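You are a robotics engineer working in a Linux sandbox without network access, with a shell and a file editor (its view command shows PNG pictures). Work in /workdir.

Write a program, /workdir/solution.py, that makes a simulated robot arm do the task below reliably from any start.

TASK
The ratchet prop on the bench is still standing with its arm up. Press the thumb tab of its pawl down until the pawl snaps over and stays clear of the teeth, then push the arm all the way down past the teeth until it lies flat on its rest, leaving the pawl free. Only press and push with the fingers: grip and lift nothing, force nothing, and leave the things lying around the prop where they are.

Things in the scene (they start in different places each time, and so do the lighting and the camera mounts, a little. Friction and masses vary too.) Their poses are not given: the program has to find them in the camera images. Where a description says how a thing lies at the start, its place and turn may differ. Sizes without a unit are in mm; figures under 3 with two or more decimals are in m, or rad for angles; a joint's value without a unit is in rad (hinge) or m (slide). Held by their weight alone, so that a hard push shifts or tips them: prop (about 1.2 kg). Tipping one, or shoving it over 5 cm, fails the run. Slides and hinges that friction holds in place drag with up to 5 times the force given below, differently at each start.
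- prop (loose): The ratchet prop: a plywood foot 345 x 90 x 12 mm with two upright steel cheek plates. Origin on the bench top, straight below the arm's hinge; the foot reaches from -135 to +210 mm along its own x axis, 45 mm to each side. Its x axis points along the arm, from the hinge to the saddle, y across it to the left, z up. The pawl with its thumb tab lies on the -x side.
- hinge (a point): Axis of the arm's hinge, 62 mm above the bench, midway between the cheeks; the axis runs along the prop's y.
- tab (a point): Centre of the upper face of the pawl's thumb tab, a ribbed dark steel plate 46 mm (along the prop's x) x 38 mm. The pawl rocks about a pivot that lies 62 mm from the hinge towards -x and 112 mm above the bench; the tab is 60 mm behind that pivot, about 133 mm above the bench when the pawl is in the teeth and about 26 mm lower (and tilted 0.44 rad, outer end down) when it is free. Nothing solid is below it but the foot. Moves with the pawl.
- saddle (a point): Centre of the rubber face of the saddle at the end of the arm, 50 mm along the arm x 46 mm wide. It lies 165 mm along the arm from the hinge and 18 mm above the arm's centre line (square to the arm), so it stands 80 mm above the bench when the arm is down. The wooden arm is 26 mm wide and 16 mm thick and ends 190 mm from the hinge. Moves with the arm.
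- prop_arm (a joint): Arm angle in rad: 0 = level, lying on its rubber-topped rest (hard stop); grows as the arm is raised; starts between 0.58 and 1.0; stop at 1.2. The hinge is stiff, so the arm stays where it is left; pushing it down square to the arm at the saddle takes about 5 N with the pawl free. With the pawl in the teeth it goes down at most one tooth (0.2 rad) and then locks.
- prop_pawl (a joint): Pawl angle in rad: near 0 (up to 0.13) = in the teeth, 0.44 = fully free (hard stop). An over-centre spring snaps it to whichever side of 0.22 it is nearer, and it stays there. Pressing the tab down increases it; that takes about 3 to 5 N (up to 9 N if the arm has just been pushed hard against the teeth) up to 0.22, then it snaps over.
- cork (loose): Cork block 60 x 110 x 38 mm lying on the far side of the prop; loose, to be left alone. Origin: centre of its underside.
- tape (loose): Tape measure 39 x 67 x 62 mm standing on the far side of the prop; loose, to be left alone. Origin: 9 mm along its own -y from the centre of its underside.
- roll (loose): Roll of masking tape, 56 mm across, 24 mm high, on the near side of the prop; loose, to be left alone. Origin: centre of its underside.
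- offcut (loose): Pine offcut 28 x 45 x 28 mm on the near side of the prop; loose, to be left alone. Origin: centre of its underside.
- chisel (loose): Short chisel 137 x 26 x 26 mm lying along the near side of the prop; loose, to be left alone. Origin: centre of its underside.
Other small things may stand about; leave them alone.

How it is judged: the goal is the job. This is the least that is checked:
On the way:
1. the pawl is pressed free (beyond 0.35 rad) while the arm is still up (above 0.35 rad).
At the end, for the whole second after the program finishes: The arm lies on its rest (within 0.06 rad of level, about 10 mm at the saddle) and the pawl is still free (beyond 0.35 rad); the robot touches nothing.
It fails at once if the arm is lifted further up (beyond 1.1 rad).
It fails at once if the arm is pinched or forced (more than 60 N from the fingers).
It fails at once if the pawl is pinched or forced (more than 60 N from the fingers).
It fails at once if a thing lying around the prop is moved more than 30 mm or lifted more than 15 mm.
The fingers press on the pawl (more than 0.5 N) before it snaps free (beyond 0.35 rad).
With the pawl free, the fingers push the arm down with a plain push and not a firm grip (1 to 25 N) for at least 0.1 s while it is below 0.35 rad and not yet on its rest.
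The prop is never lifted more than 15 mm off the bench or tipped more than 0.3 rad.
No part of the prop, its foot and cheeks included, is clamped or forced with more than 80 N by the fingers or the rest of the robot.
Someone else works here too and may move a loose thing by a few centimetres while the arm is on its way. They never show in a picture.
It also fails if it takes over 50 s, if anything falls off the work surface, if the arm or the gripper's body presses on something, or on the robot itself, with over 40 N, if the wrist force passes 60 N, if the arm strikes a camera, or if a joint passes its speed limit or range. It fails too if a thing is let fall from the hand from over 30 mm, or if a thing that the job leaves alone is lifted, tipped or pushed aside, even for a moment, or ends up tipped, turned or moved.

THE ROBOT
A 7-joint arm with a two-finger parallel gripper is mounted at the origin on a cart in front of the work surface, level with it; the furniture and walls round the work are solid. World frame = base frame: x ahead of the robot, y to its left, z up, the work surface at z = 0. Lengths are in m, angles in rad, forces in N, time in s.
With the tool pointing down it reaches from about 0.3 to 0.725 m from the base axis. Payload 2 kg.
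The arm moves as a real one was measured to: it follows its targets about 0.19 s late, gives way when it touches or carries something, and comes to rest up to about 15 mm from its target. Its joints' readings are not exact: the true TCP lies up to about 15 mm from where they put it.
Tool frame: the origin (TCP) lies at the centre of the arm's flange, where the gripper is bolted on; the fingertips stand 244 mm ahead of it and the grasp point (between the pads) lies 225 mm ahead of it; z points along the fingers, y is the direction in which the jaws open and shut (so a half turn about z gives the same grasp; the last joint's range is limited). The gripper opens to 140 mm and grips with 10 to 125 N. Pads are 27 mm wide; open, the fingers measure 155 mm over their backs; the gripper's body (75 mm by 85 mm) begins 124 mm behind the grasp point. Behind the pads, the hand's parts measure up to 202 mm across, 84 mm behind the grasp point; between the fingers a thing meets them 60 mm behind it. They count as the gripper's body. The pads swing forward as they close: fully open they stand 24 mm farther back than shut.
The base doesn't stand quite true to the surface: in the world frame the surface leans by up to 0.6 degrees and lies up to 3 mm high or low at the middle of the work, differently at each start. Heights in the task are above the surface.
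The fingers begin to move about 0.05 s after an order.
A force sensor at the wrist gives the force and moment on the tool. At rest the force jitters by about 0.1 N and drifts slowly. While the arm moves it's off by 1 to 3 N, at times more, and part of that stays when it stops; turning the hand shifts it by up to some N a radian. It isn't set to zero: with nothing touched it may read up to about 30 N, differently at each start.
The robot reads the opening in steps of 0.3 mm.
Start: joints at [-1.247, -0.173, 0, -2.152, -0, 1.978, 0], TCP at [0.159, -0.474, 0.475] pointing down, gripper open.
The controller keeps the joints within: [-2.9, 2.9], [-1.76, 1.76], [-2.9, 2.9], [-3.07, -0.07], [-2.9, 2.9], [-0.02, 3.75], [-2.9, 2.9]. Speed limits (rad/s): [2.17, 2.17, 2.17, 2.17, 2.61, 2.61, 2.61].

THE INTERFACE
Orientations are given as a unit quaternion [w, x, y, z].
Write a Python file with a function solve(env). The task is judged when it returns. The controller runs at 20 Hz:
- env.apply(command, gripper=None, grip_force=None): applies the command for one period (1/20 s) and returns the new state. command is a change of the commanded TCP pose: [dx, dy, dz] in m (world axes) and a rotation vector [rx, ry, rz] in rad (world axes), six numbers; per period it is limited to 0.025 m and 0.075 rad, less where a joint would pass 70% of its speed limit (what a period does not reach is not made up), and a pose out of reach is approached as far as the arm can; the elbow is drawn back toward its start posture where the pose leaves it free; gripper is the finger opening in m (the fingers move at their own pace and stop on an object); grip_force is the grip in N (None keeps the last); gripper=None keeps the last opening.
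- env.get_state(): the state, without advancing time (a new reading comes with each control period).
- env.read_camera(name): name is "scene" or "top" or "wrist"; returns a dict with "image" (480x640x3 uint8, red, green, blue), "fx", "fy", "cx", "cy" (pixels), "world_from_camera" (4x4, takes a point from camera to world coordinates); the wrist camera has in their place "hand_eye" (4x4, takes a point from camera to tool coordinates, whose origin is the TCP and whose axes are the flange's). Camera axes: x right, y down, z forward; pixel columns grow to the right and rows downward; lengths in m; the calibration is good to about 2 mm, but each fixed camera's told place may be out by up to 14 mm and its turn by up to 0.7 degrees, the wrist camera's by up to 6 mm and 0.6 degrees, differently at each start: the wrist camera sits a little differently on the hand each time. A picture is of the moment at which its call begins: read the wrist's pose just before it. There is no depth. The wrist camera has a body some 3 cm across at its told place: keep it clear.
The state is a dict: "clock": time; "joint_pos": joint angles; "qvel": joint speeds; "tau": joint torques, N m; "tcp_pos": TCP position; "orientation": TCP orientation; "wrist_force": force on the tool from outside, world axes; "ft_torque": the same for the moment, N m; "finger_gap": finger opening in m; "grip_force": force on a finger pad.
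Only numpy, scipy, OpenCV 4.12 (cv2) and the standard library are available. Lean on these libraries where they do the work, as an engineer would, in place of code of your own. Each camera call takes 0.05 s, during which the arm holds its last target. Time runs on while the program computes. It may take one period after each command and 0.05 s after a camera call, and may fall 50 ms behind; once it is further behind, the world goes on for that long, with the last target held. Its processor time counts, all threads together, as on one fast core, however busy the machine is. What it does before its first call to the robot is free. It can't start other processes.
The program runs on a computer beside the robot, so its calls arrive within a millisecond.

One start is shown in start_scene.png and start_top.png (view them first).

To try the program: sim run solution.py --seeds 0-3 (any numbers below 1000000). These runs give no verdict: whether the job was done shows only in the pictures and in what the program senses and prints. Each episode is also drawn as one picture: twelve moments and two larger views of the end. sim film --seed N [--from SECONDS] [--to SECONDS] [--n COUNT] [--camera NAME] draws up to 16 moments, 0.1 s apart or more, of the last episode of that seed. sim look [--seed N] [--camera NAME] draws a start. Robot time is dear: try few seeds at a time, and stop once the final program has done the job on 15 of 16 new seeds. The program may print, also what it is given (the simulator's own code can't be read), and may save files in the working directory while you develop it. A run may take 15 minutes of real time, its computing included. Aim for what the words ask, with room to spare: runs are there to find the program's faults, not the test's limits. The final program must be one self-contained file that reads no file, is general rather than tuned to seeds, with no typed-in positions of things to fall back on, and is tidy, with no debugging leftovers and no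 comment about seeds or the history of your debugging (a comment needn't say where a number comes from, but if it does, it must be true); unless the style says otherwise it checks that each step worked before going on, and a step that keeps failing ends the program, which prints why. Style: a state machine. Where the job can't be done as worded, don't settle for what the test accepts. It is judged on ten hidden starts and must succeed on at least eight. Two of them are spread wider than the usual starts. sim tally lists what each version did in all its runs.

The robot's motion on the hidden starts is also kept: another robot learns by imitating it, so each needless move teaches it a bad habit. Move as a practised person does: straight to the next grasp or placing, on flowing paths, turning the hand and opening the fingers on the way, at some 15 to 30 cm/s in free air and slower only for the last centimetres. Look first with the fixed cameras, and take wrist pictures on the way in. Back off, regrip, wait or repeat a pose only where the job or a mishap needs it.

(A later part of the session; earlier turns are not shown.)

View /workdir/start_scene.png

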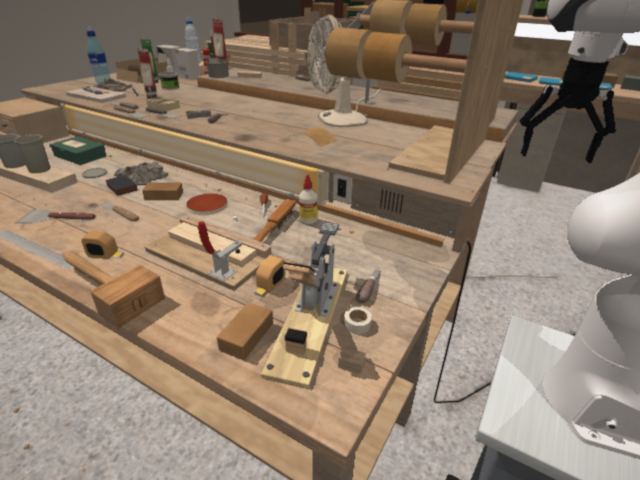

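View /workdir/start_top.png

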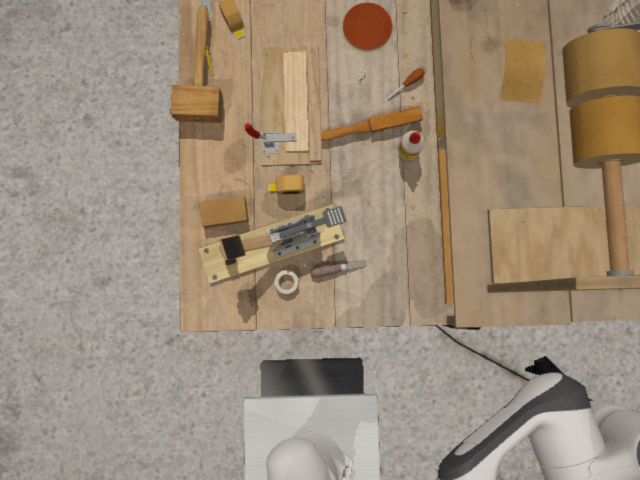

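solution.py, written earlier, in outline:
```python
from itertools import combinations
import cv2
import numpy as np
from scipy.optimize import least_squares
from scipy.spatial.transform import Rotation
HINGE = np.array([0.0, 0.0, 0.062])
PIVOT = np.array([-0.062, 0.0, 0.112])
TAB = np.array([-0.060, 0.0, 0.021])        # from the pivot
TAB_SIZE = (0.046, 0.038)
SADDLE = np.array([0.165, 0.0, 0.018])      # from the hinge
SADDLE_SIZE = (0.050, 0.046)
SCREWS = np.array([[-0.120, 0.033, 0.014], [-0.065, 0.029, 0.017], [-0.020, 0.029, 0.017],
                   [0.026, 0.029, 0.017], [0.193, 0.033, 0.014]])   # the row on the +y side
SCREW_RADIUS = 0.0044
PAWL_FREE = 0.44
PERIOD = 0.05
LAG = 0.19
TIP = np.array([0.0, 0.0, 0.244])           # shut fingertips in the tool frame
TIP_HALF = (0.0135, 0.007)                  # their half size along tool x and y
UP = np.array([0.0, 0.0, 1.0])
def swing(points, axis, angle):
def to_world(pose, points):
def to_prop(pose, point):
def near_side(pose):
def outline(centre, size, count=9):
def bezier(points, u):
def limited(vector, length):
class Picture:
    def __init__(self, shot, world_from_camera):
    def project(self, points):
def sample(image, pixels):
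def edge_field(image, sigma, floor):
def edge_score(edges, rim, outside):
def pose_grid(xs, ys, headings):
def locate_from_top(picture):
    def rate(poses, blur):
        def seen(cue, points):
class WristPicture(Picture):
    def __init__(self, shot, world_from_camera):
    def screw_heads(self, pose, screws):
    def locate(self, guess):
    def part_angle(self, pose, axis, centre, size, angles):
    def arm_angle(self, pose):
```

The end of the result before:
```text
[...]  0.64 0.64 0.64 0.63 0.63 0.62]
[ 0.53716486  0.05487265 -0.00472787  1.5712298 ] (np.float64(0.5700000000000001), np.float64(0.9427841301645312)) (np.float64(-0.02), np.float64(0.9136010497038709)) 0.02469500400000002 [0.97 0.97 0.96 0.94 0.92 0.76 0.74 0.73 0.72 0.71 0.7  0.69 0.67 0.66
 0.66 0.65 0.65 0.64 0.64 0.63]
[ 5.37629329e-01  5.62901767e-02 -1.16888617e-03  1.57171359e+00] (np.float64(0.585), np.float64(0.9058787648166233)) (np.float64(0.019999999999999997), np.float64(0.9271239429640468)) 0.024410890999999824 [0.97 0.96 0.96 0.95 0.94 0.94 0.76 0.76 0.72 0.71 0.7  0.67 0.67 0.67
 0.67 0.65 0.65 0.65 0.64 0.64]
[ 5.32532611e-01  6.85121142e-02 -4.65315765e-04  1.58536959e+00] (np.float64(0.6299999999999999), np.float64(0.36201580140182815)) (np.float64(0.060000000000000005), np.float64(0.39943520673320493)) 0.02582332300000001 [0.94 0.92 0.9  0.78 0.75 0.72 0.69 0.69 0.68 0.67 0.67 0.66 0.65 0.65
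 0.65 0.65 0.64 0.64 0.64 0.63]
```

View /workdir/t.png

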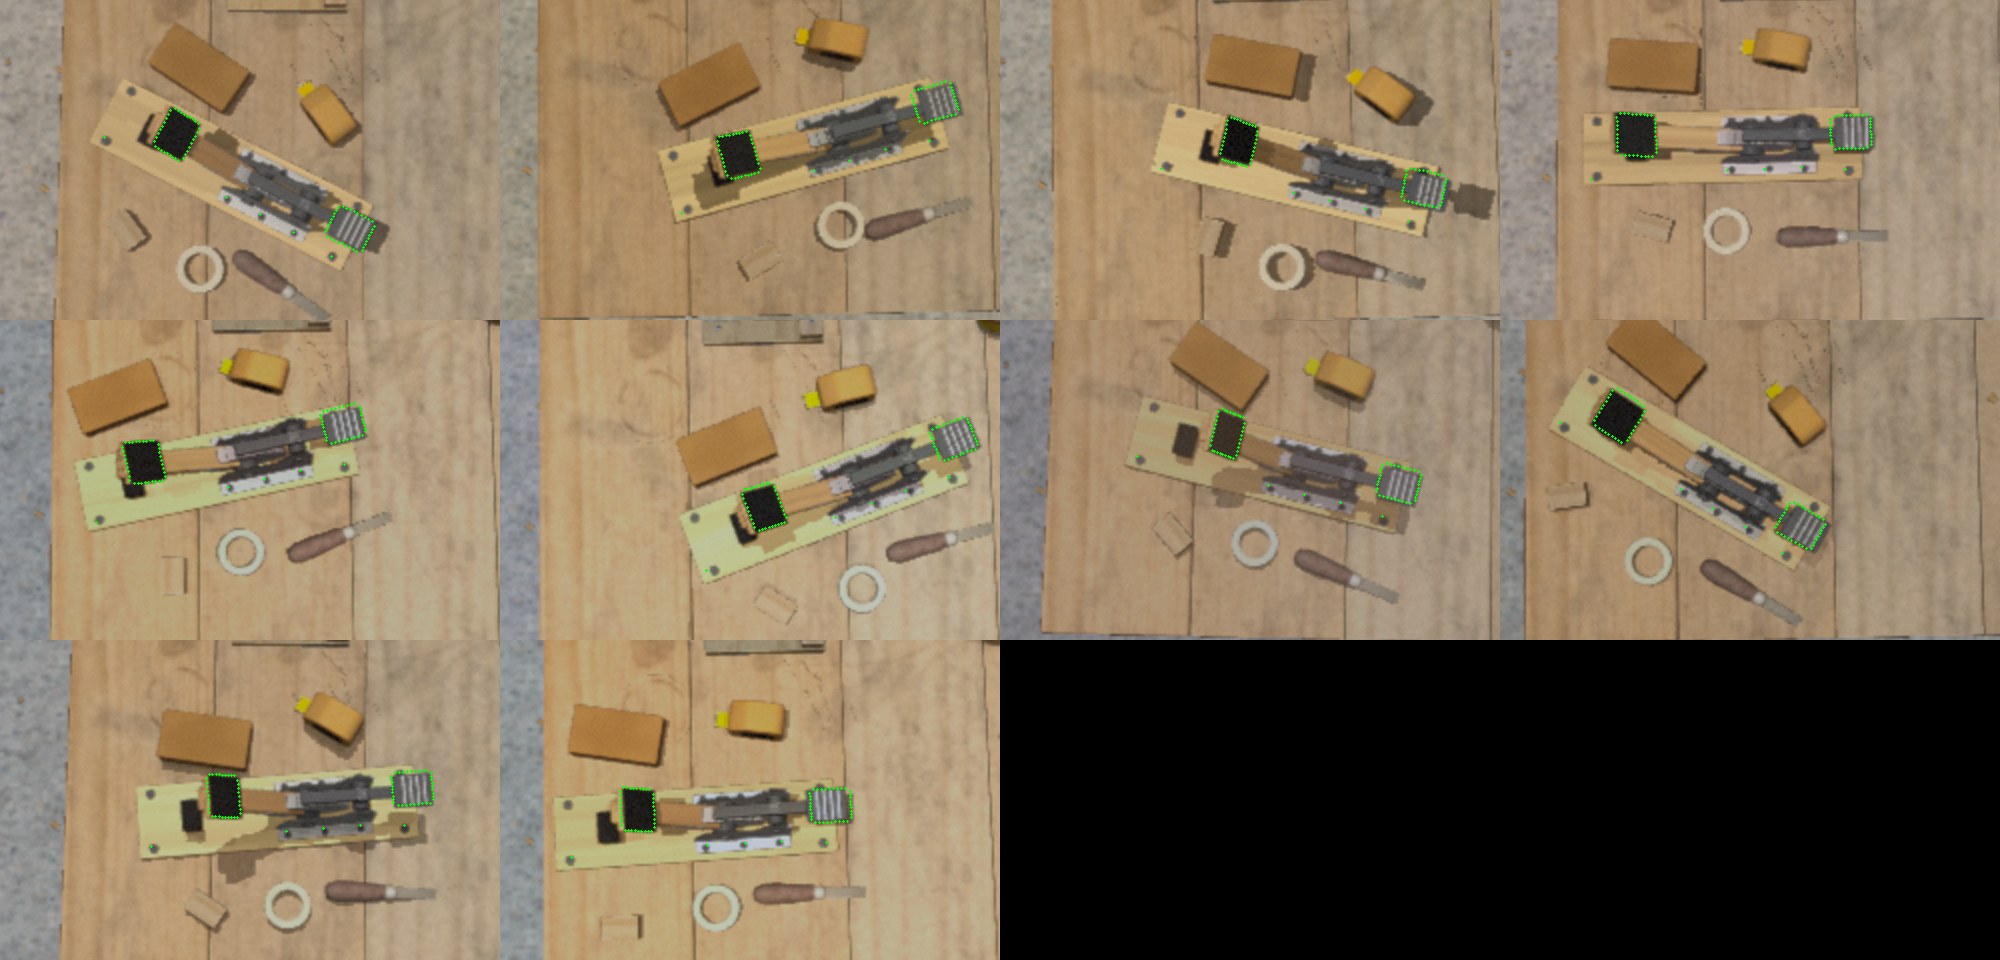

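```bash
cd /workdir; cat >> solution.py <<'E'


# ------------------------------------------------------------------ motion

class Hand:
    """Steers the shut fingertips, pointing down, and trims out the arm's standing error."""

    def __init__(self, env):
        self.env = env
        self.read_state()
        self.sent_pos, self.sent_rot = self.state["tcp_pos"].copy(), self.rot
        x_axis = self.rot.as_matrix()[:, 0]
        self.goal, self.yaw = self.tip.copy(), np.arctan2(x_axis[1], x_axis[0])
        self.expected = self.tip.copy()      # where an unloaded, exact arm would be by now
        self.trim = np.zeros(3)
        self.forces = [self.state["wrist_force"]]
        self.tare()
        self.ticked = self.state["clock"]

    def read_state(self):
        self.state = self.env.get_state()
        self.rot = Rotation.from_quat(self.state["orientation"], scalar_first=True)
        self.tip = self.state["tcp_pos"] + self.rot.apply(TIP)

    def tare(self):
        self.force_zero = np.median(self.forces[-8:], axis=0)

    @property
    def force(self):
        return np.mean(self.forces[-2:], axis=0) - self.force_zero

    def tick(self):
        """Time to cover with the next command: two periods if a picture was taken."""
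        return float(np.clip(self.state["clock"] - self.ticked, PERIOD, 2 * PERIOD))

    def step(self, goal, yaw, trim_rate=2.0):
        dt = self.tick()
        self.ticked = self.state["clock"]
        self.goal, self.yaw = goal, yaw
        rot = Rotation.from_euler("xz", [np.pi, yaw])
        move = limited(goal + self.trim - rot.apply(TIP) - self.sent_pos, 0.025)
        turn = limited((rot * self.sent_rot.inv()).as_rotvec(), 0.075)
        self.env.apply(np.r_[move, turn], gripper=0.0, grip_force=30.0)
        self.sent_pos, self.sent_rot = self.sent_pos + move, Rotation.from_rotvec(turn) * self.sent_rot
        self.read_state()
        self.forces.append(self.state["wrist_force"])
        self.expected += (goal - self.expected) * (1 - np.exp(-dt / LAG))
        self.trim = limited(self.trim + trim_rate * dt * limited(self.expected - self.tip, 0.02), 0.06)

    def world_from_tool(self):
        pose = np.eye(4)
        pose[:3, :3], pose[:3, 3] = self.rot.as_matrix(), self.state["tcp_pos"]
        return pose


# ----------------------------------------------------------- state machine

class Failure(Exception):
    pass


class Job:
    """Each state is a method that does one step, checks it and returns the next state."""

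    def __init__(self, env):
        self.env = env
        self.hand = Hand(env)
        self.pose = None          # latest measured prop pose
        self.aim = None           # the pose that the hand steers by; glides after self.pose
        self.arm = self.pawl = None
        self.looked = self.seen = -np.inf

    def run(self):
        state = self.find_prop
        while state:
            print(f"{self.now:5.2f} s {state.__name__}")
            state = state()

    @property
    def now(self):
        return self.hand.state["clock"]

    def hand_yaw(self):
        along = self.aim[3] - near_side(self.aim) * np.pi / 2
        return np.arctan2(np.sin(along), np.cos(along))

    def look(self):
        self.hand.read_state()
        tool = self.hand.world_from_tool()
        shot = self.env.read_camera("wrist")
        picture = WristPicture(shot, tool @ shot["hand_eye"])
        pose = picture.locate(self.pose)
        if pose is not None:
            self.pose, self.seen = pose, self.now
            arm, arm_fit = picture.arm_angle(pose)
            pawl, pawl_fit = picture.pawl_angle(pose)
            print(f"   {self.now:.2f}", np.round(pose, 4), f"arm {arm:.2f} ({arm_fit:.2f}) pawl {pawl:.2f} ({pawl_fit:.2f})")
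            if arm_fit > 0.55:
                self.arm = arm
            if pawl_fit > 0.55:
                self.pawl = pawl
        else:
            print(f"   {self.now:.2f} none")
        self.looked = self.now
        self.hand.read_state()

    def glide(self, path, speed, end_speed=0.0, start_speed=0.0, look_within=0.0):
        """Follow the Bezier curve whose control points path() gives, looking on the last stretch."""
        hand, start_yaw = self.hand, self.hand.yaw
        us = np.linspace(0, 1, 30)
        u, v = 0.0, start_speed
        while u < 1:
            dt = hand.tick()
            self.aim = self.aim + (self.pose - self.aim) * min(1.0, 5 * dt)
            points = np.array(path())
            curve = bezier(points[:, None], us[:, None])
            lengths = np.r_[0, np.cumsum(np.linalg.norm(np.diff(curve, axis=0), axis=1))]
            done = np.interp(u, us, lengths)
            left = lengths[-1] - done
            v = min(speed, v + 0.6 * dt, np.sqrt(end_speed ** 2 + 2 * 0.3 * left))
            u = np.interp(done + v * dt, lengths, us)
            turned = min(1.0, (done + v * dt) / (0.8 * lengths[-1]))
            yaw = start_yaw + (self.hand_yaw() - start_yaw) * turned ** 2 * (3 - 2 * turned)
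            hand.step(bezier(points, u), yaw, trim_rate=2.0 if v < 0.15 else 0.0)
            if left < look_within and self.now - self.looked > 0.29 and u < 1:
                self.look()

    def find_prop(self):
        shot = self.env.read_camera("top")
        self.pose, self.arm, score = locate_from_top(Picture(shot, shot["world_from_camera"]))
        print(np.round(self.pose, 3), self.arm, score)
        self.aim = self.pose.copy()
        return self.reach_tab

    def tab_point(self, height):
        return to_world(self.aim, PIVOT + TAB + [-0.002, 0, height])

    def reach_tab(self):
        start = self.hand.goal
        inward = start + [0.05, 0.2, 0.02]
        self.glide(lambda: [start, inward, self.tab_point(0.15), self.tab_point(0.015)],
                   0.27, end_speed=0.04, look_within=0.3)
        return self.press_tab

    def press_tab(self):
        hand = self.hand
        height = 0.015
        hand.tare()
        while height > -0.05:
            height -= 0.04 * PERIOD
            hand.step(self.tab_point(height), self.hand_yaw(), trim_rate=np.array([2.0, 2.0, 0.0]))
            depth = (self.tab_point(0) - hand.tip)[2]
            if depth > 0.02 or hand.force[2] > 12:
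                break
        return self.reach_saddle

    def saddle_point(self, angle, off=0.0):
        edge = swing(SADDLE + [0.005, 0, off], HINGE, angle)
        return to_world(self.aim, edge - [TIP_HALF[1], 0, 0])

    def reach_saddle(self):
        start = self.hand.goal
        self.glide(lambda: [start, start + 0.15 * UP, self.saddle_point(self.arm, 0.11), self.saddle_point(self.arm, 0.015)],
                   0.2, end_speed=0.05, look_within=0.23)
        return self.push_arm

    def push_arm(self):
        hand = self.hand
        hand.tare()
        off, angle = 0.015, self.arm
        while angle > -0.15:
            if off > 0:
                off -= 0.05 * PERIOD
            else:
                angle -= (0.4 if angle > 0.1 else 0.2) * PERIOD
            hand.step(self.saddle_point(angle, off), self.hand_yaw(), trim_rate=0.0)
            if np.linalg.norm(hand.force) > 25:
                break
        return self.withdraw

    def withdraw(self):
        start = self.hand.goal
        self.glide(lambda: [start, self.saddle_point(0.0) + 0.13 * UP], 0.2, look_within=0.08)
        self.look()
        return None


def solve(env):
    Job(env).run()
E
cat > dev.py <<'E'
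import sys,pickle,os,numpy as np
sys.path.insert(0,'/workdir')
import solution
class Px:
    def __init__(s,e): s.e=e; s.log=[]; s.pics=[]; s.job=None
    def get_state(s): s.last=s.e.get_state(); return s.last
    def apply(s,c,**k):
        r=s.e.apply(c,**k); j=s.job; h=j.hand
        s.log.append(dict(s=r,c=np.array(c),goal=h.goal.copy(),trim=h.trim.copy(),aim=j.aim.copy(),zero=h.force_zero.copy(),exp=h.expected.copy())); return r
    def read_camera(s,n):
        st=s.e.get_state(); c=s.e.read_camera(n); s.pics.append((n,st,c,None if s.job.pose is None else s.job.pose.copy())); return c
def solve(env):
    p=Px(env); p.job=solution.Job(p)
    try: p.job.run()
    finally:
        k=len([f for f in os.listdir('/workdir/d') if f.startswith('r')])
        pickle.dump((p.log,p.pics),open(f'/workdir/d/r{k}.pkl','wb')); print('log',k)
E
cat > pl.py <<'E'
import sys,pickle,numpy as np
from solution import *
np.set_printoptions(suppress=True,linewidth=200)
log,pics=pickle.load(open(f'd/r{sys.argv[1]}.pkl','rb'));t0,t1=float(sys.argv[2]),float(sys.argv[3]);st=int(sys.argv[4]) if len(sys.argv)>4 else 1
for e in log[::st]:
    s=e['s']
    if t0<=s['clock']<=t1:
        r=Rotation.from_quat(s['orientation'],scalar_first=True);tip=s['tcp_pos']+r.apply(TIP);a=e['aim'];Z=Rotation.from_euler('z',-a[3])
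        p=to_prop(a,tip);q=p+[.007,0,0]-HINGE;rad=np.hypot(q[0],q[2]);ang=np.arctan2(q[2],q[0])-np.arcsin(.018/rad)
        f=lambda v,k=1000,w=6:' '.join(f'{x*k:{w}.1f}' for x in v)
        print(f"{s['clock']:5.2f} goal",f(to_prop(a,e['goal'])),'| tip',f(p),'| trim',f(Z.apply(e['trim']),w=5),'| F',f(Z.apply(s['wrist_force']-e['zero']),1,5),f"| ang {ang:.2f} r {rad*1000:.0f} gap {s['finger_gap']*1000:.1f}")
E
sim run dev.py --seeds 2; python3 pl.py 0 0 3 3;python3 pl.py 0 3 30
```

```text
seed 2: ran (11.35 s)
  peaks (forces smoothed over 0.04 s; joint_speed as a share of its limit): {'wrist_N': 24.2, 'joint_speed': 0.25}
  printed:
     0.00 s find_prop
    [ 0.5   -0.018  0.     1.328] 0.9000000000000001 1.6943827
     0.00 s reach_tab
       1.10 none
       1.40 [ 0.4976 -0.0382 -0.0097  1.3049] arm -0.06 (0.00) pawl 0.00 (0.49)
       1.70 [ 0.4987 -0.0376 -0.0087  1.3017] arm -0.06 (0.00) pawl 0.18 (0.42)
       2.00 [ 0.4988 -0.0361 -0.0077  1.3008] arm 1.18 (0.00) pawl -0.02 (0.45)
       2.30 [ 0.4981 -0.0352 -0.0072  1.3013] arm -0.06 (0.00) pawl 0.04 (0.67)
     2.40 s press_tab
     3.70 s reach_saddle
       4.25 [ 0.4982 -0.0339 -0.0058  1.3063] arm -0.06 (0.00) pawl 0.48 (0.79)
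       4.55 [ 0.4986 -0.0349 -0.0059  1.3047] arm 1.11 (0.02) pawl 0.48 (0.89)
       4.85 [ 0.4996 -0.0357 -0.0053  1.2984] arm 0.81 (0.68) pawl 0.48 (0.90)
       5.15 [ 0.5002 -0.0351 -0.0046  1.2978] arm 0.79 (0.99) pawl 0.48 (0.78)
       5.45 [ 0.5003 -0.035  -0.0045  1.2969] arm 0.81 (0.75) pawl 0.40 (0.86)
     5.55 s push_arm
     8.85 s withdraw
       9.45 [ 0.5027 -0.0283 -0.0033  1.2632] arm 0.01 (0.80) pawl -0.04 (0.00)
       9.75 [ 0.5034 -0.0293 -0.0042  1.263 ] arm 0.01 (0.87) pawl -0.04 (0.00)
       10.00 [ 0.5039 -0.0301 -0.0041  1.2614] arm -0.01 (0.97) pawl -0.04 (0.00)
    log 0
seed 2 drawn, picture: /workdir/pics/film_12_2.png
1 run
 0.10 goal -523.4  221.1  232.0 | tip -524.9  221.1  231.9 | trim   0.0   0.0   0.0 | F  -0.0  -0.1  -0.2 | ang 2.79 r 545 gap 140.0
 0.25 goal -501.0  220.1  234.2 | tip -524.3  220.5  231.8 | trim   1.6  -0.0   0.2 | F  -1.3  -0.2   0.3 | ang 2.79 r 544 gap 105.2
 0.40 goal -469.9  216.0  237.4 | tip -514.8  217.0  231.2 | trim   1.6  -0.0   0.2 | F  -1.3   0.8  -1.2 | ang 2.79 r 535 gap 67.6
 0.55 goal -430.7  206.7  241.3 | tip -490.6  210.9  232.8 | trim   1.6  -0.0   0.2 | F  -0.3  -0.0   0.5 | ang 2.77 r 513 gap 30.0
 0.70 goal -392.6  193.6  244.8 | tip -452.7  200.2  238.0 | trim   1.6  -0.0   0.2 | F   0.7  -1.5   0.8 | ang 2.73 r 479 gap 0.3
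 0.85 goal -355.6  177.2  247.6 | tip -410.9  186.3  243.9 | trim   1.6  -0.0   0.2 | F   0.3  -0.3   0.4 | ang 2.68 r 443 gap 0.0
 1.00 goal -319.9  158.3  249.4 | tip -371.2  171.2  248.0 | trim   1.6  -0.0   0.2 | F   1.3   0.1   1.7 | ang 2.63 r 409 gap 0.0
 1.20 goal -274.2  129.6  249.6 | tip -322.4  147.5  250.3 | trim   1.6  -0.0   0.2 | F   0.8   0.7  -0.2 | ang 2.55 r 367 gap 0.0
 1.35 goal -241.3  106.0  247.5 | tip -289.9  129.7  250.1 | trim   1.6  -0.0   0.2 | F  -1.0   2.0  -2.5 | ang 2.50 r 340 gap 0.0
 1.55 goal -195.9   70.9  241.8 | tip -229.8  106.0  253.1 | trim   1.6  -0.0   0.2 | F   2.1   0.2  -1.1 | ang 2.37 r 294 gap 0.0
 1.70 goal -166.6   44.5  229.8 | tip -198.6   85.6  249.6 | trim   1.6   0.0   0.2 | F   0.3  -0.1  -0.5 | ang 2.30 r 268 gap 0.0
 1.90 goal -138.7   16.3  203.6 | tip -166.9   54.2  233.0 | trim   1.6   0.0   0.2 | F  -0.5   1.1   2.9 | ang 2.25 r 234 gap 0.0
 2.10 goal -126.5    2.9  173.6 | tip -137.8   23.9  204.3 | trim   1.6   0.0   0.2 | F   1.9  -1.4  -1.2 | ang 2.22 r 193 gap 0.0
 2.25 goal -124.3    0.3  156.8 | tip -125.8   11.9  181.5 | trim   0.6  -1.1  -1.4 | F   0.2   0.9   0.1 | ang 2.25 r 169 gap 0.0
 2.45 goal -124.0   -0.0  146.0 | tip -121.4    3.1  156.1 | trim  -1.9  -1.9  -2.3 | F  -0.4  -0.1  -0.9 | ang 2.33 r 148 gap 0.0
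 2.60 goal -124.0   -0.0  140.0 | tip -122.0    0.8  146.3 | trim  -3.4  -1.9  -2.3 | F  -0.3  -0.5   0.1 | ang 2.38 r 143 gap 0.0
 2.75 goal -124.0   -0.0  134.0 | tip -124.3   -0.4  141.2 | trim  -4.0  -1.7  -2.3 | F   0.1  -0.5  -0.1 | ang 2.42 r 142 gap 0.0
 2.90 goal -124.0   -0.0  128.0 | tip -125.6   -0.6  136.7 | trim  -3.9  -1.4  -2.3 | F  -0.4   1.2   2.2 | ang 2.45 r 140 gap -0.0
 3.00 goal -124.0   -0.0  124.0 | tip -126.1   -0.6  134.6 | trim  -3.6  -1.3  -2.3 | F  -1.0   0.0   2.8 | ang 2.46 r 139 gap -0.0
 3.05 goal -124.0   -0.0  122.0 | tip -126.3   -0.6  133.4 | trim  -3.4  -1.2  -2.3 | F  -1.7  -0.0   2.4 | ang 2.47 r 139 gap -0.0
 3.10 goal -124.0   -0.0  120.0 | tip -126.6   -0.6  131.9 | trim  -3.2  -1.1  -2.3 | F  -1.0   0.0   1.5 | ang 2.48 r 139 gap -0.0
 3.15 goal -124.0   -0.0  118.0 | tip -126.8   -0.6  130.1 | trim  -3.0  -1.1  -2.3 | F  -0.9  -1.1   1.2 | ang 2.49 r 138 gap -0.0
 3.20 goal -124.0   -0.0  116.0 | tip -126.7   -0.6  127.8 | trim  -2.7  -1.0  -2.3 | F  -1.4  -0.3   1.2 | ang 2.51 r 137 gap -0.0
 3.25 goal -124.0   -0.0  114.0 | tip -126.2   -0.4  125.3 | trim  -2.4  -0.9  -2.3 | F  -1.0  -0.1   0.5 | ang 2.52 r 135 gap -0.0
 3.30 goal -124.0   -0.0  112.0 | tip -125.5   -0.0  122.5 | trim  -2.2  -0.9  -2.3 | F  -1.2  -0.8   0.6 | ang 2.53 r 133 gap -0.0
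 3.35 goal -124.0   -0.0  110.0 | tip -124.8    0.3  119.7 | trim  -2.1  -0.9  -2.3 | F  -0.9  -1.2   0.8 | ang 2.55 r 131 gap -0.0
 3.40 goal -124.0   -0.0  108.0 | tip -124.2    0.2  117.4 | trim  -2.0  -0.9  -2.3 | F  -0.5   2.4  13.4 | ang 2.56 r 130 gap -0.0
 3.45 goal -124.0   -0.0  106.0 | tip -124.3   -0.1  117.7 | trim  -2.0  -0.9  -2.3 | F  -0.4   2.0   8.2 | ang 2.56 r 130 gap -0.0
 3.50 goal -124.0   -0.0  104.0 | tip -124.3   -0.2  117.8 | trim  -1.9  -0.9  -2.3 | F  -0.5   1.4   6.8 | ang 2.56 r 130 gap -0.0
 3.55 goal -124.0   -0.0  102.0 | tip -124.3   -0.2  117.7 | trim  -1.9  -0.9  -2.3 | F  -0.6   1.9   8.6 | ang 2.56 r 130 gap -0.0
 3.60 goal -124.0   -0.0  100.0 | tip -124.3   -0.2  117.6 | trim  -1.9  -0.9  -2.3 | F  -0.5   2.4  10.1 | ang 2.56 r 130 gap -0.0
 3.65 goal -124.0   -0.0   98.0 | tip -124.3   -0.2  117.5 | trim  -1.9  -0.8  -2.3 | F  -0.6   2.7  11.5 | ang 2.56 r 130 gap -0.0
 3.70 goal -124.0   -0.0   96.0 | tip -124.3   -0.2  117.4 | trim  -1.8  -0.8  -2.3 | F  -0.5   3.3  13.1 | ang 2.56 r 130 gap -0.0
 3.75 goal -124.1   -0.1   97.5 | tip -124.4   -0.4  117.3 | trim  -1.8  -0.8  -2.3 | F  -0.3   4.0  14.7 | ang 2.56 r 130 gap -0.0
 3.80 goal -124.1   -0.2  100.4 | tip -124.4   -0.5  117.2 | trim  -1.8  -0.8  -3.9 | F  -0.3   4.1  15.6 | ang 2.56 r 130 gap -0.0
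 3.85 goal -124.1   -0.3  104.9 | tip -124.5   -0.6  117.1 | trim  -1.7  -0.7  -5.5 | F  -0.4   3.8  15.1 | ang 2.56 r 130 gap -0.0
 3.90 goal -123.8   -0.3  110.8 | tip -124.5   -0.6  117.1 | trim  -1.7  -0.7  -7.0 | F  -0.6   3.9  14.5 | ang 2.56 r 130 gap -0.0
 3.95 goal -123.3   -0.4  118.3 | tip -124.5   -0.7  117.2 | trim  -1.7  -0.7  -8.3 | F  -0.5   3.8  13.5 | ang 2.56 r 130 gap -0.0
 4.00 goal -122.4   -0.4  127.2 | tip -124.6   -0.8  117.4 | trim  -1.7  -0.7  -8.3 | F  -0.6   2.8  10.0 | ang 2.56 r 130 gap -0.0
 4.05 goal -120.8   -0.4  137.1 | tip -124.5   -1.0  117.6 | trim  -1.7  -0.7  -8.3 | F  -1.6   1.5   6.1 | ang 2.56 r 130 gap -0.0
 4.10 goal -118.8   -0.4  146.9 | tip -124.5   -1.2  118.0 | trim  -1.7  -0.7  -8.3 | F  -2.0   0.8   1.4 | ang 2.56 r 130 gap -0.0
 4.15 goal -116.3   -0.4  156.5 | tip -124.2   -1.9  118.9 | trim  -1.7  -0.7  -8.3 | F  -1.2   0.7  -0.3 | ang 2.55 r 130 gap -0.0
 4.20 goal -113.1   -0.4  166.0 | tip -123.2   -3.2  121.1 | trim  -1.7  -0.7  -8.3 | F  -0.8   0.3  -0.6 | ang 2.53 r 130 gap -0.0
 4.25 goal -109.4   -0.4  175.2 | tip -121.5   -4.1  125.4 | trim  -1.7  -0.7  -8.3 | F  -0.4  -0.6  -1.1 | ang 2.50 r 131 gap -0.0
 4.35 goal -100.5   -0.2  192.2 | tip -117.4   -5.4  139.0 | trim  -1.7  -0.7  -8.3 | F  -0.4   0.4  -0.8 | ang 2.40 r 135 gap -0.0
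 4.40 goal  -95.0   -0.1  200.3 | tip -114.9   -6.5  147.4 | trim  -1.7  -0.7  -8.3 | F  -1.1   0.3  -0.6 | ang 2.34 r 138 gap -0.0
 4.45 goal  -88.7   -0.1  207.9 | tip -111.8   -6.7  156.5 | trim  -1.7  -0.7  -8.3 | F   0.3  -0.0  -0.6 | ang 2.28 r 141 gap -0.0
 4.50 goal  -81.7   -0.1  214.9 | tip -107.9   -6.8  166.5 | trim  -1.7  -0.7  -8.3 | F   0.2   2.0   2.0 | ang 2.21 r 145 gap -0.0
 4.55 goal  -74.1   -0.1  221.4 | tip -103.2   -7.0  176.7 | trim  -1.7  -0.7  -8.3 | F  -0.3  -0.1  -0.1 | ang 2.15 r 150 gap -0.0
 4.65 goal  -57.1    0.1  232.0 | tip  -91.2   -7.2  195.8 | trim  -1.7  -0.7  -8.3 | F  -1.1  -0.7   2.5 | ang 2.02 r 158 gap -0.0
 4.70 goal  -47.9    0.1  236.1 | tip  -85.0   -7.5  203.5 | trim  -1.7  -0.7  -8.3 | F  -1.7  -0.7   2.5 | ang 1.96 r 162 gap -0.0
 4.75 goal  -38.4    0.1  239.4 | tip  -78.2   -7.2  210.1 | trim  -1.7  -0.7  -8.3 | F  -1.2  -0.9   0.9 | ang 1.91 r 164 gap -0.0
 4.80 goal  -28.7    0.1  241.8 | tip  -70.2   -6.9  215.9 | trim  -1.7  -0.7  -8.3 | F  -0.1  -0.7   0.2 | ang 1.85 r 166 gap -0.0
 4.85 goal  -18.8    0.1  243.3 | tip  -61.1   -6.8  221.0 | trim  -1.7  -0.7  -8.3 | F   0.3  -0.2   0.0 | ang 1.79 r 168 gap -0.0
 4.95 goal   13.2    0.1  240.3 | tip  -41.1   -6.6  228.1 | trim  -1.7  -0.7  -8.3 | F   0.4  -0.5  -0.2 | ang 1.67 r 170 gap -0.0
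 5.00 goal   23.2    0.1  239.0 | tip  -31.8   -6.3  230.3 | trim  -1.7  -0.7  -8.3 | F  -1.4   0.2  -2.1 | ang 1.61 r 170 gap -0.0
 5.05 goal   33.0    0.1  237.0 | tip  -21.7   -6.1  231.6 | trim  -1.7  -0.7  -8.3 | F  -2.2   0.7   0.2 | ang 1.55 r 170 gap 0.0
 5.10 goal   42.5    0.1  234.2 | tip   -9.8   -5.4  232.0 | trim  -1.7  -0.7  -8.3 | F  -2.2  -2.1  -1.2 | ang 1.48 r 170 gap -0.0
 5.15 goal   51.0    0.0  230.9 | tip    3.3   -4.0  231.6 | trim  -1.7  -0.7  -8.3 | F  -1.9   0.3   0.0 | ang 1.40 r 170 gap -0.0
 5.25 goal   68.2    0.0  222.2 | tip   28.3    0.2  227.9 | trim  -1.7  -0.7  -8.3 | F   2.2  -0.9   0.6 | ang 1.26 r 170 gap -0.0
 5.30 goal   73.8    0.0  218.6 | tip   38.3    2.4  225.5 | trim  -1.7  -0.7  -8.3 | F   0.9   0.5  -0.7 | ang 1.19 r 170 gap -0.0
 5.35 goal   78.6    0.0  215.1 | tip   47.0    4.4  222.6 | trim  -0.8  -0.9  -8.2 | F   0.3   0.2  -0.1 | ang 1.14 r 169 gap -0.0
 5.40 goal   82.5    0.0  211.9 | tip   55.3    5.7  219.1 | trim  -0.1  -1.3  -8.1 | F   1.6   1.0   0.5 | ang 1.09 r 169 gap -0.0
 5.45 goal   85.8    0.0  209.1 | tip   63.0    6.4  215.2 | trim   0.4  -1.8  -7.9 | F  -0.4   0.2  -0.0 | ang 1.04 r 168 gap -0.0
 5.55 goal   86.3   -0.0  207.9 | tip   75.5    6.9  207.3 | trim   0.8  -2.4  -7.6 | F   0.5   0.8   0.1 | ang 0.95 r 167 gap -0.0
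 5.60 goal   88.1   -0.0  206.2 | tip   79.8    6.9  203.9 | trim   0.6  -3.8  -6.3 | F   1.1   0.0   0.1 | ang 0.91 r 166 gap -0.0
 5.65 goal   89.9   -0.0  204.4 | tip   82.8    6.7  201.3 | trim   0.6  -3.8  -6.3 | F   0.1  -0.2  -0.8 | ang 0.89 r 166 gap -0.0
 5.70 goal   91.7    0.0  202.7 | tip   84.7    6.2  199.8 | trim   0.6  -3.8  -6.3 | F  -2.7   2.3   5.7 | ang 0.87 r 165 gap -0.0
 5.75 goal   93.6    0.0  201.0 | tip   85.4    5.4  199.7 | trim   0.6  -3.8  -6.3 | F  -3.4   1.7   4.0 | ang 0.87 r 166 gap -0.0
 5.80 goal   95.4   -0.0  199.3 | tip   85.8    4.9  199.7 | trim   0.6  -3.8  -6.3 | F  -3.5   1.0   3.4 | ang 0.87 r 166 gap -0.0
 5.85 goal   97.2   -0.0  197.5 | tip   86.0    4.8  199.5 | trim   0.6  -3.8  -6.3 | F  -4.5   2.1   5.9 | ang 0.87 r 166 gap -0.0
 5.90 goal   99.9    0.0  195.4 | tip   86.3    4.7  199.5 | trim   0.6  -3.8  -6.3 | F  -4.4   1.4   5.5 | ang 0.87 r 166 gap -0.0
 5.95 goal  102.5   -0.0  193.3 | tip   86.5    4.7  199.4 | trim   0.6  -3.8  -6.3 | F  -4.6   1.6   5.5 | ang 0.86 r 166 gap -0.0
 6.00 goal  105.1   -0.0  191.0 | tip   87.1    4.7  199.1 | trim   0.6  -3.8  -6.3 | F  -4.9   0.9   5.4 | ang 0.86 r 166 gap -0.0
 6.05 goal  107.7    0.0  188.8 | tip   88.1    4.7  198.4 | trim   0.6  -3.8  -6.3 | F  -4.8   1.8   6.4 | ang 0.85 r 166 gap -0.0
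 6.10 goal  110.2    0.0  186.5 | tip   89.7    4.7  197.3 | trim   0.6  -3.8  -6.3 | F  -4.6   1.3   5.5 | ang 0.84 r 166 gap -0.0
 6.15 goal  112.7    0.0  184.1 | tip   91.8    4.7  195.7 | trim   0.6  -3.8  -6.3 | F  -4.0   1.3   5.7 | ang 0.83 r 166 gap -0.0
 6.20 goal  115.1   -0.0  181.7 | tip   94.3    4.7  193.8 | trim   0.6  -3.8  -6.3 | F  -4.1   0.5   5.4 | ang 0.81 r 166 gap -0.0
 6.25 goal  117.4   -0.0  179.2 | tip   96.9    4.7  191.7 | trim   0.6  -3.8  -6.3 | F  -5.5   0.6   5.9 | ang 0.79 r 166 gap -0.0
 6.30 goal  119.8   -0.0  176.7 | tip   99.7    4.7  189.4 | trim   0.6  -3.8  -6.3 | F  -4.7  -0.3   5.4 | ang 0.77 r 166 gap -0.0
 6.35 goal  122.0    0.0  174.1 | tip  102.4    4.7  186.9 | trim   0.6  -3.8  -6.3 | F  -3.1   1.4   5.7 | ang 0.74 r 166 gap -0.0
 6.40 goal  124.2   -0.0  171.5 | tip  105.2    4.7  184.4 | trim   0.6  -3.8  -6.3 | F  -4.8   1.5   5.3 | ang 0.72 r 166 gap -0.0
 6.45 goal  126.4   -0.0  168.9 | tip  107.8    4.6  181.9 | trim   0.6  -3.8  -6.3 | F  -4.1   0.5   6.4 | ang 0.70 r 166 gap -0.0
 6.50 goal  128.5   -0.0  166.2 | tip  110.4    4.6  179.3 | trim   0.6  -3.8  -6.3 | F  -4.8   1.0   5.6 | ang 0.68 r 166 gap -0.0
 6.55 goal  130.6    0.0  163.5 | tip  112.9    4.6  176.7 | trim   0.6  -3.8  -6.3 | F  -4.0   0.2   5.4 | ang 0.65 r 166 gap -0.0
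 6.60 goal  132.6   -0.0  160.7 | tip  115.3    4.6  174.1 | trim   0.6  -3.8  -6.3 | F  -5.2   1.3   5.1 | ang 0.63 r 166 gap -0.0
 6.65 goal  134.5   -0.0  157.9 | tip  117.6    4.6  171.4 | trim   0.6  -3.8  -6.3 | F  -4.6   1.3   4.5 | ang 0.61 r 166 gap -0.0
 6.70 goal  136.4   -0.0  155.0 | tip  119.8    4.6  168.8 | trim   0.6  -3.8  -6.3 | F  -3.5   0.6   4.7 | ang 0.59 r 166 gap -0.0
 6.75 goal  138.2   -0.0  152.2 | tip  122.0    4.6  166.1 | trim   0.6  -3.8  -6.3 | F  -3.2   0.1   5.4 | ang 0.57 r 166 gap -0.0
 6.80 goal  140.0   -0.0  149.2 | tip  124.1    4.6  163.3 | trim   0.6  -3.8  -6.3 | F  -3.1  -0.0   5.3 | ang 0.55 r 166 gap -0.0
 6.85 goal  141.7   -0.0  146.3 | tip  126.1    4.6  160.6 | trim   0.6  -3.8  -6.3 | F  -3.9   0.6   6.1 | ang 0.53 r 166 gap -0.0
 6.90 goal  143.4    0.0  143.3 | tip  128.1    4.6  157.8 | trim   0.6  -3.8  -6.3 | F  -4.2   1.5   6.0 | ang 0.51 r 166 gap -0.0
 6.95 goal  145.0    0.0  140.3 | tip  130.0    4.6  154.9 | trim   0.6  -3.8  -6.3 | F  -3.8   1.2   5.7 | ang 0.49 r 166 gap -0.0
 7.00 goal  146.5   -0.0  137.2 | tip  131.9    4.5  152.1 | trim   0.6  -3.8  -6.3 | F  -4.0   0.7   5.6 | ang 0.47 r 166 gap -0.0
 7.05 goal  148.0   -0.0  134.1 | tip  133.7    4.5  149.1 | trim   0.6  -3.8  -6.3 | F  -3.6   1.7   5.5 | ang 0.45 r 165 gap -0.0
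 7.10 goal  149.4   -0.0  131.0 | tip  135.4    4.5  146.2 | trim   0.6  -3.8  -6.3 | F  -3.9   1.7   5.9 | ang 0.42 r 165 gap -0.0
 7.15 goal  150.8   -0.0  127.9 | tip  137.1    4.5  143.2 | trim   0.6  -3.8  -6.3 | F  -3.5   0.6   6.2 | ang 0.40 r 165 gap -0.0
 7.20 goal  152.0   -0.0  124.7 | tip  138.9    4.2  140.3 | trim   0.6  -3.8  -6.3 | F  -4.0   1.5   5.7 | ang 0.38 r 166 gap -0.0
 7.25 goal  153.3   -0.0  121.5 | tip  140.6    3.9  137.3 | trim   0.6  -3.8  -6.3 | F  -4.3   2.0   5.9 | ang 0.36 r 166 gap -0.0
 7.30 goal  154.4   -0.0  118.3 | tip  142.2    3.6  134.4 | trim   0.6  -3.8  -6.3 | F  -3.9   1.1   6.1 | ang 0.34 r 166 gap -0.0
 7.35 goal  155.5   -0.0  115.0 | tip  143.8    3.4  131.4 | trim   0.6  -3.8  -6.3 | F  -3.5   2.6   5.3 | ang 0.32 r 166 gap -0.0
 7.40 goal  156.5   -0.0  111.8 | tip  145.3    3.1  128.3 | trim   0.6  -3.8  -6.3 | F  -3.6   1.7   5.3 | ang 0.30 r 166 gap -0.0
 7.45 goal  157.5   -0.0  108.5 | tip  146.7    2.8  125.3 | trim   0.6  -3.8  -6.3 | F  -4.1   1.2   5.6 | ang 0.28 r 166 gap -0.0
 7.50 goal  158.4    0.0  105.2 | tip  148.0    2.6  122.1 | trim   0.6  -3.8  -6.3 | F  -3.6   1.2   5.4 | ang 0.26 r 166 gap -0.0
 7.55 goal  159.2   -0.0  101.9 | tip  149.3    2.5  118.9 | trim   0.6  -3.8  -6.3 | F  -3.9   1.1   6.0 | ang 0.24 r 166 gap -0.0
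 7.60 goal  160.0   -0.0   98.6 | tip  150.4    2.4  115.7 | trim   0.6  -3.8  -6.3 | F  -3.9   1.1   6.4 | ang 0.22 r 166 gap -0.0
 7.65 goal  160.7   -0.0   95.2 | tip  151.5    2.3  112.4 | trim   0.6  -3.8  -6.3 | F  -4.3   1.6   5.8 | ang 0.20 r 166 gap -0.0
 7.70 goal  161.0   -0.0   93.5 | tip  152.4    2.3  109.1 | trim   0.6  -3.8  -6.3 | F  -3.4   1.6   5.2 | ang 0.18 r 166 gap -0.0
 7.75 goal  161.3   -0.0   91.8 | tip  153.3    2.3  105.8 | trim   0.6  -3.8  -6.3 | F  -3.7   1.5   4.7 | ang 0.16 r 166 gap -0.0
 7.80 goal  161.6   -0.0   90.2 | tip  154.1    2.3  102.7 | trim   0.6  -3.8  -6.3 | F  -3.7   2.1   5.8 | ang 0.14 r 166 gap -0.0
 7.85 goal  161.9    0.0   88.5 | tip  154.7    2.3   99.9 | trim   0.6  -3.8  -6.3 | F  -4.6   2.1   5.2 | ang 0.12 r 166 gap -0.0
 7.90 goal  162.1    0.0   86.8 | tip  155.2    2.3   97.5 | trim   0.6  -3.8  -6.3 | F  -4.6   2.3   5.4 | ang 0.11 r 166 gap -0.0
 7.95 goal  162.4   -0.0   85.1 | tip  155.6    2.3   95.4 | trim   0.6  -3.8  -6.3 | F  -4.1   2.0   5.6 | ang 0.09 r 166 gap -0.0
 8.00 goal  162.6   -0.0   83.4 | tip  155.9    2.3   93.5 | trim   0.6  -3.8  -6.3 | F  -3.7   1.4   6.2 | ang 0.08 r 166 gap -0.0
 8.05 goal  162.8    0.0   81.7 | tip  156.2    2.3   91.9 | trim   0.6  -3.8  -6.3 | F  -3.2   1.6   6.1 | ang 0.07 r 166 gap -0.0
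 8.10 goal  163.0   -0.0   80.0 | tip  156.5    2.3   90.3 | trim   0.6  -3.8  -6.3 | F  -3.5   1.0   7.0 | ang 0.06 r 166 gap -0.0
 8.15 goal  163.2   -0.0   78.3 | tip  156.7    2.3   88.8 | trim   0.6  -3.8  -6.3 | F  -3.9   1.2   6.2 | ang 0.05 r 166 gap -0.0
 8.20 goal  163.3    0.0   76.6 | tip  156.9    2.2   87.4 | trim   0.6  -3.8  -6.3 | F  -3.7   1.5   6.2 | ang 0.04 r 166 gap -0.0
 8.25 goal  163.5   -0.0   74.9 | tip  157.0    2.2   86.9 | trim   0.6  -3.8  -6.3 | F  -4.4   3.8  11.0 | ang 0.04 r 166 gap -0.0
 8.30 goal  163.6    0.0   73.2 | tip  157.2    1.8   87.0 | trim   0.6  -3.8  -6.3 | F  -4.0   2.8  10.3 | ang 0.04 r 166 gap -0.0
 8.35 goal  163.7   -0.0   71.5 | tip  157.3    1.6   87.0 | trim   0.6  -3.8  -6.3 | F  -4.0   2.7  10.8 | ang 0.04 r 166 gap -0.0
 8.40 goal  163.8   -0.0   69.8 | tip  157.4    1.4   86.9 | trim   0.6  -3.8  -6.3 | F  -4.3   2.8  11.9 | ang 0.04 r 166 gap -0.0
 8.45 goal  163.8   -0.0   68.1 | tip  157.5    1.2   86.9 | trim   0.6  -3.8  -6.3 | F  -4.7   2.7  12.7 | ang 0.04 r 166 gap -0.0
 8.50 goal  163.9    0.0   66.4 | tip  157.6    1.0   86.8 | trim   0.6  -3.8  -6.3 | F  -4.8   3.0  13.8 | ang 0.04 r 166 gap -0.0
 8.55 goal  163.9    0.0   64.6 | tip  157.7    0.8   86.8 | trim   0.6  -3.8  -6.3 | F  -4.6   3.4  14.7 | ang 0.04 r 167 gap -0.0
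 8.60 goal  163.9   -0.0   62.9 | tip  157.8    0.5   86.7 | trim   0.6  -3.8  -6.3 | F  -5.0   3.6  15.7 | ang 0.04 r 167 gap -0.0
 8.65 goal  163.9   -0.0   61.2 | tip  157.9    0.3   86.7 | trim   0.6  -3.8  -6.3 | F  -5.2   3.9  17.0 | ang 0.04 r 167 gap -0.0
 8.70 goal  163.9   -0.0   59.5 | tip  158.0    0.0   86.7 | trim   0.6  -3.8  -6.3 | F  -5.2   4.2  18.2 | ang 0.04 r 167 gap -0.0
 8.75 goal  163.9   -0.0   57.8 | tip  158.1   -0.2   86.6 | trim   0.6  -3.8  -6.3 | F  -5.2   4.4  18.8 | ang 0.04 r 167 gap -0.0
 8.80 goal  163.8   -0.0   56.1 | tip  158.2   -0.4   86.6 | trim   0.6  -3.8  -6.3 | F  -5.5   4.8  20.4 | ang 0.04 r 167 gap -0.0
 8.85 goal  163.8    0.0   54.4 | tip  158.3   -0.6   86.5 | trim   0.6  -3.8  -6.3 | F  -5.4   5.1  21.4 | ang 0.04 r 167 gap -0.0
 8.90 goal  163.7    0.0   55.9 | tip  158.3   -0.8   86.4 | trim   0.6  -3.8  -6.3 | F  -5.3   5.2  22.4 | ang 0.04 r 167 gap -0.0
 8.95 goal  163.7    0.1   58.9 | tip  158.4   -1.0   86.4 | trim   1.0  -3.7  -8.2 | F  -5.5   5.5  22.7 | ang 0.04 r 167 gap -0.0
 9.00 goal  163.7    0.1   63.3 | tip  158.4   -1.1   86.4 | trim   1.3  -3.6 -10.2 | F  -5.4   5.4  22.8 | ang 0.04 r 167 gap -0.0
 9.05 goal  163.6    0.1   69.3 | tip  158.4   -1.0   86.3 | trim   1.7  -3.5 -12.2 | F  -5.7   5.1  23.2 | ang 0.04 r 167 gap -0.0
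 9.10 goal  163.6    0.1   76.8 | tip  158.4   -1.0   86.4 | trim   2.2  -3.5 -14.1 | F  -5.5   5.0  21.1 | ang 0.04 r 167 gap -0.0
 9.15 goal  163.5    0.1   85.8 | tip  158.5   -1.1   86.5 | trim   2.2  -3.5 -14.1 | F  -5.8   4.4  18.7 | ang 0.04 r 167 gap -0.0
 9.20 goal  163.5    0.1   95.8 | tip  158.5   -1.1   86.6 | trim   2.2  -3.5 -14.1 | F  -5.3   4.1  14.5 | ang 0.04 r 167 gap -0.0
 9.25 goal  163.5    0.1  105.8 | tip  158.5   -1.2   86.8 | trim   2.2  -3.5 -14.1 | F  -4.3   1.9   9.6 | ang 0.04 r 167 gap -0.0
 9.30 goal  163.4    0.1  115.8 | tip  158.6   -1.3   87.1 | trim   2.2  -3.5 -14.1 | F  -4.0   1.0   4.3 | ang 0.04 r 167 gap -0.0
 9.35 goal  163.4    0.1  125.8 | tip  159.0   -1.8   87.6 | trim   2.2  -3.5 -14.1 | F  -1.1  -1.1  -0.2 | ang 0.05 r 168 gap -0.0
 9.40 goal  163.3    0.1  135.8 | tip  160.4   -3.0   89.1 | trim   2.2  -3.5 -14.1 | F  -0.9  -0.2  -0.4 | ang 0.05 r 170 gap -0.0
 9.45 goal  163.3    0.1  145.8 | tip  162.3   -4.9   92.3 | trim   2.2  -3.5 -14.1 | F  -0.6  -1.2  -0.9 | ang 0.07 r 172 gap -0.0
 9.55 goal  162.2    0.9  165.2 | tip  161.2   -4.5  103.8 | trim   2.2  -3.4 -14.1 | F  -0.4  -1.7  -1.3 | ang 0.14 r 173 gap -0.0
 9.60 goal  162.1    0.9  173.4 | tip  161.1   -5.2  111.7 | trim   2.2  -3.4 -14.1 | F  -2.1  -2.0  -1.5 | ang 0.18 r 175 gap -0.0
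 9.65 goal  162.2    0.8  180.7 | tip  160.7   -5.5  120.8 | trim   2.2  -3.4 -14.1 | F  -2.1  -2.5  -0.3 | ang 0.24 r 178 gap -0.0
 9.70 goal  162.3    0.7  187.4 | tip  160.6   -6.1  131.4 | trim   2.2  -2.9 -12.2 | F  -1.9  -2.8   0.3 | ang 0.29 r 181 gap -0.0
 9.75 goal  162.4    0.5  193.2 | tip  160.8   -7.2  142.6 | trim   2.2  -2.4 -10.3 | F  -1.6  -2.2  -0.4 | ang 0.35 r 186 gap -0.0
 9.85 goal  162.8    0.3  203.2 | tip  161.8   -8.1  164.2 | trim   2.2  -1.7  -8.4 | F  -0.5  -1.1   0.9 | ang 0.45 r 197 gap -0.0
 9.90 goal  162.9    0.1  206.4 | tip  162.4   -8.6  173.1 | trim   2.1   0.3  -4.9 | F  -1.4  -1.1   1.1 | ang 0.49 r 203 gap -0.0
 9.95 goal  163.0    0.1  208.7 | tip  162.6   -8.4  180.7 | trim   2.0   1.3  -3.3 | F  -1.6  -0.9   0.4 | ang 0.52 r 207 gap -0.0
10.00 goal  163.0   -0.0  210.0 | tip  162.7   -7.9  187.5 | trim   2.0   2.3  -2.1 | F  -0.8   0.3   2.1 | ang 0.55 r 211 gap -0.0
```

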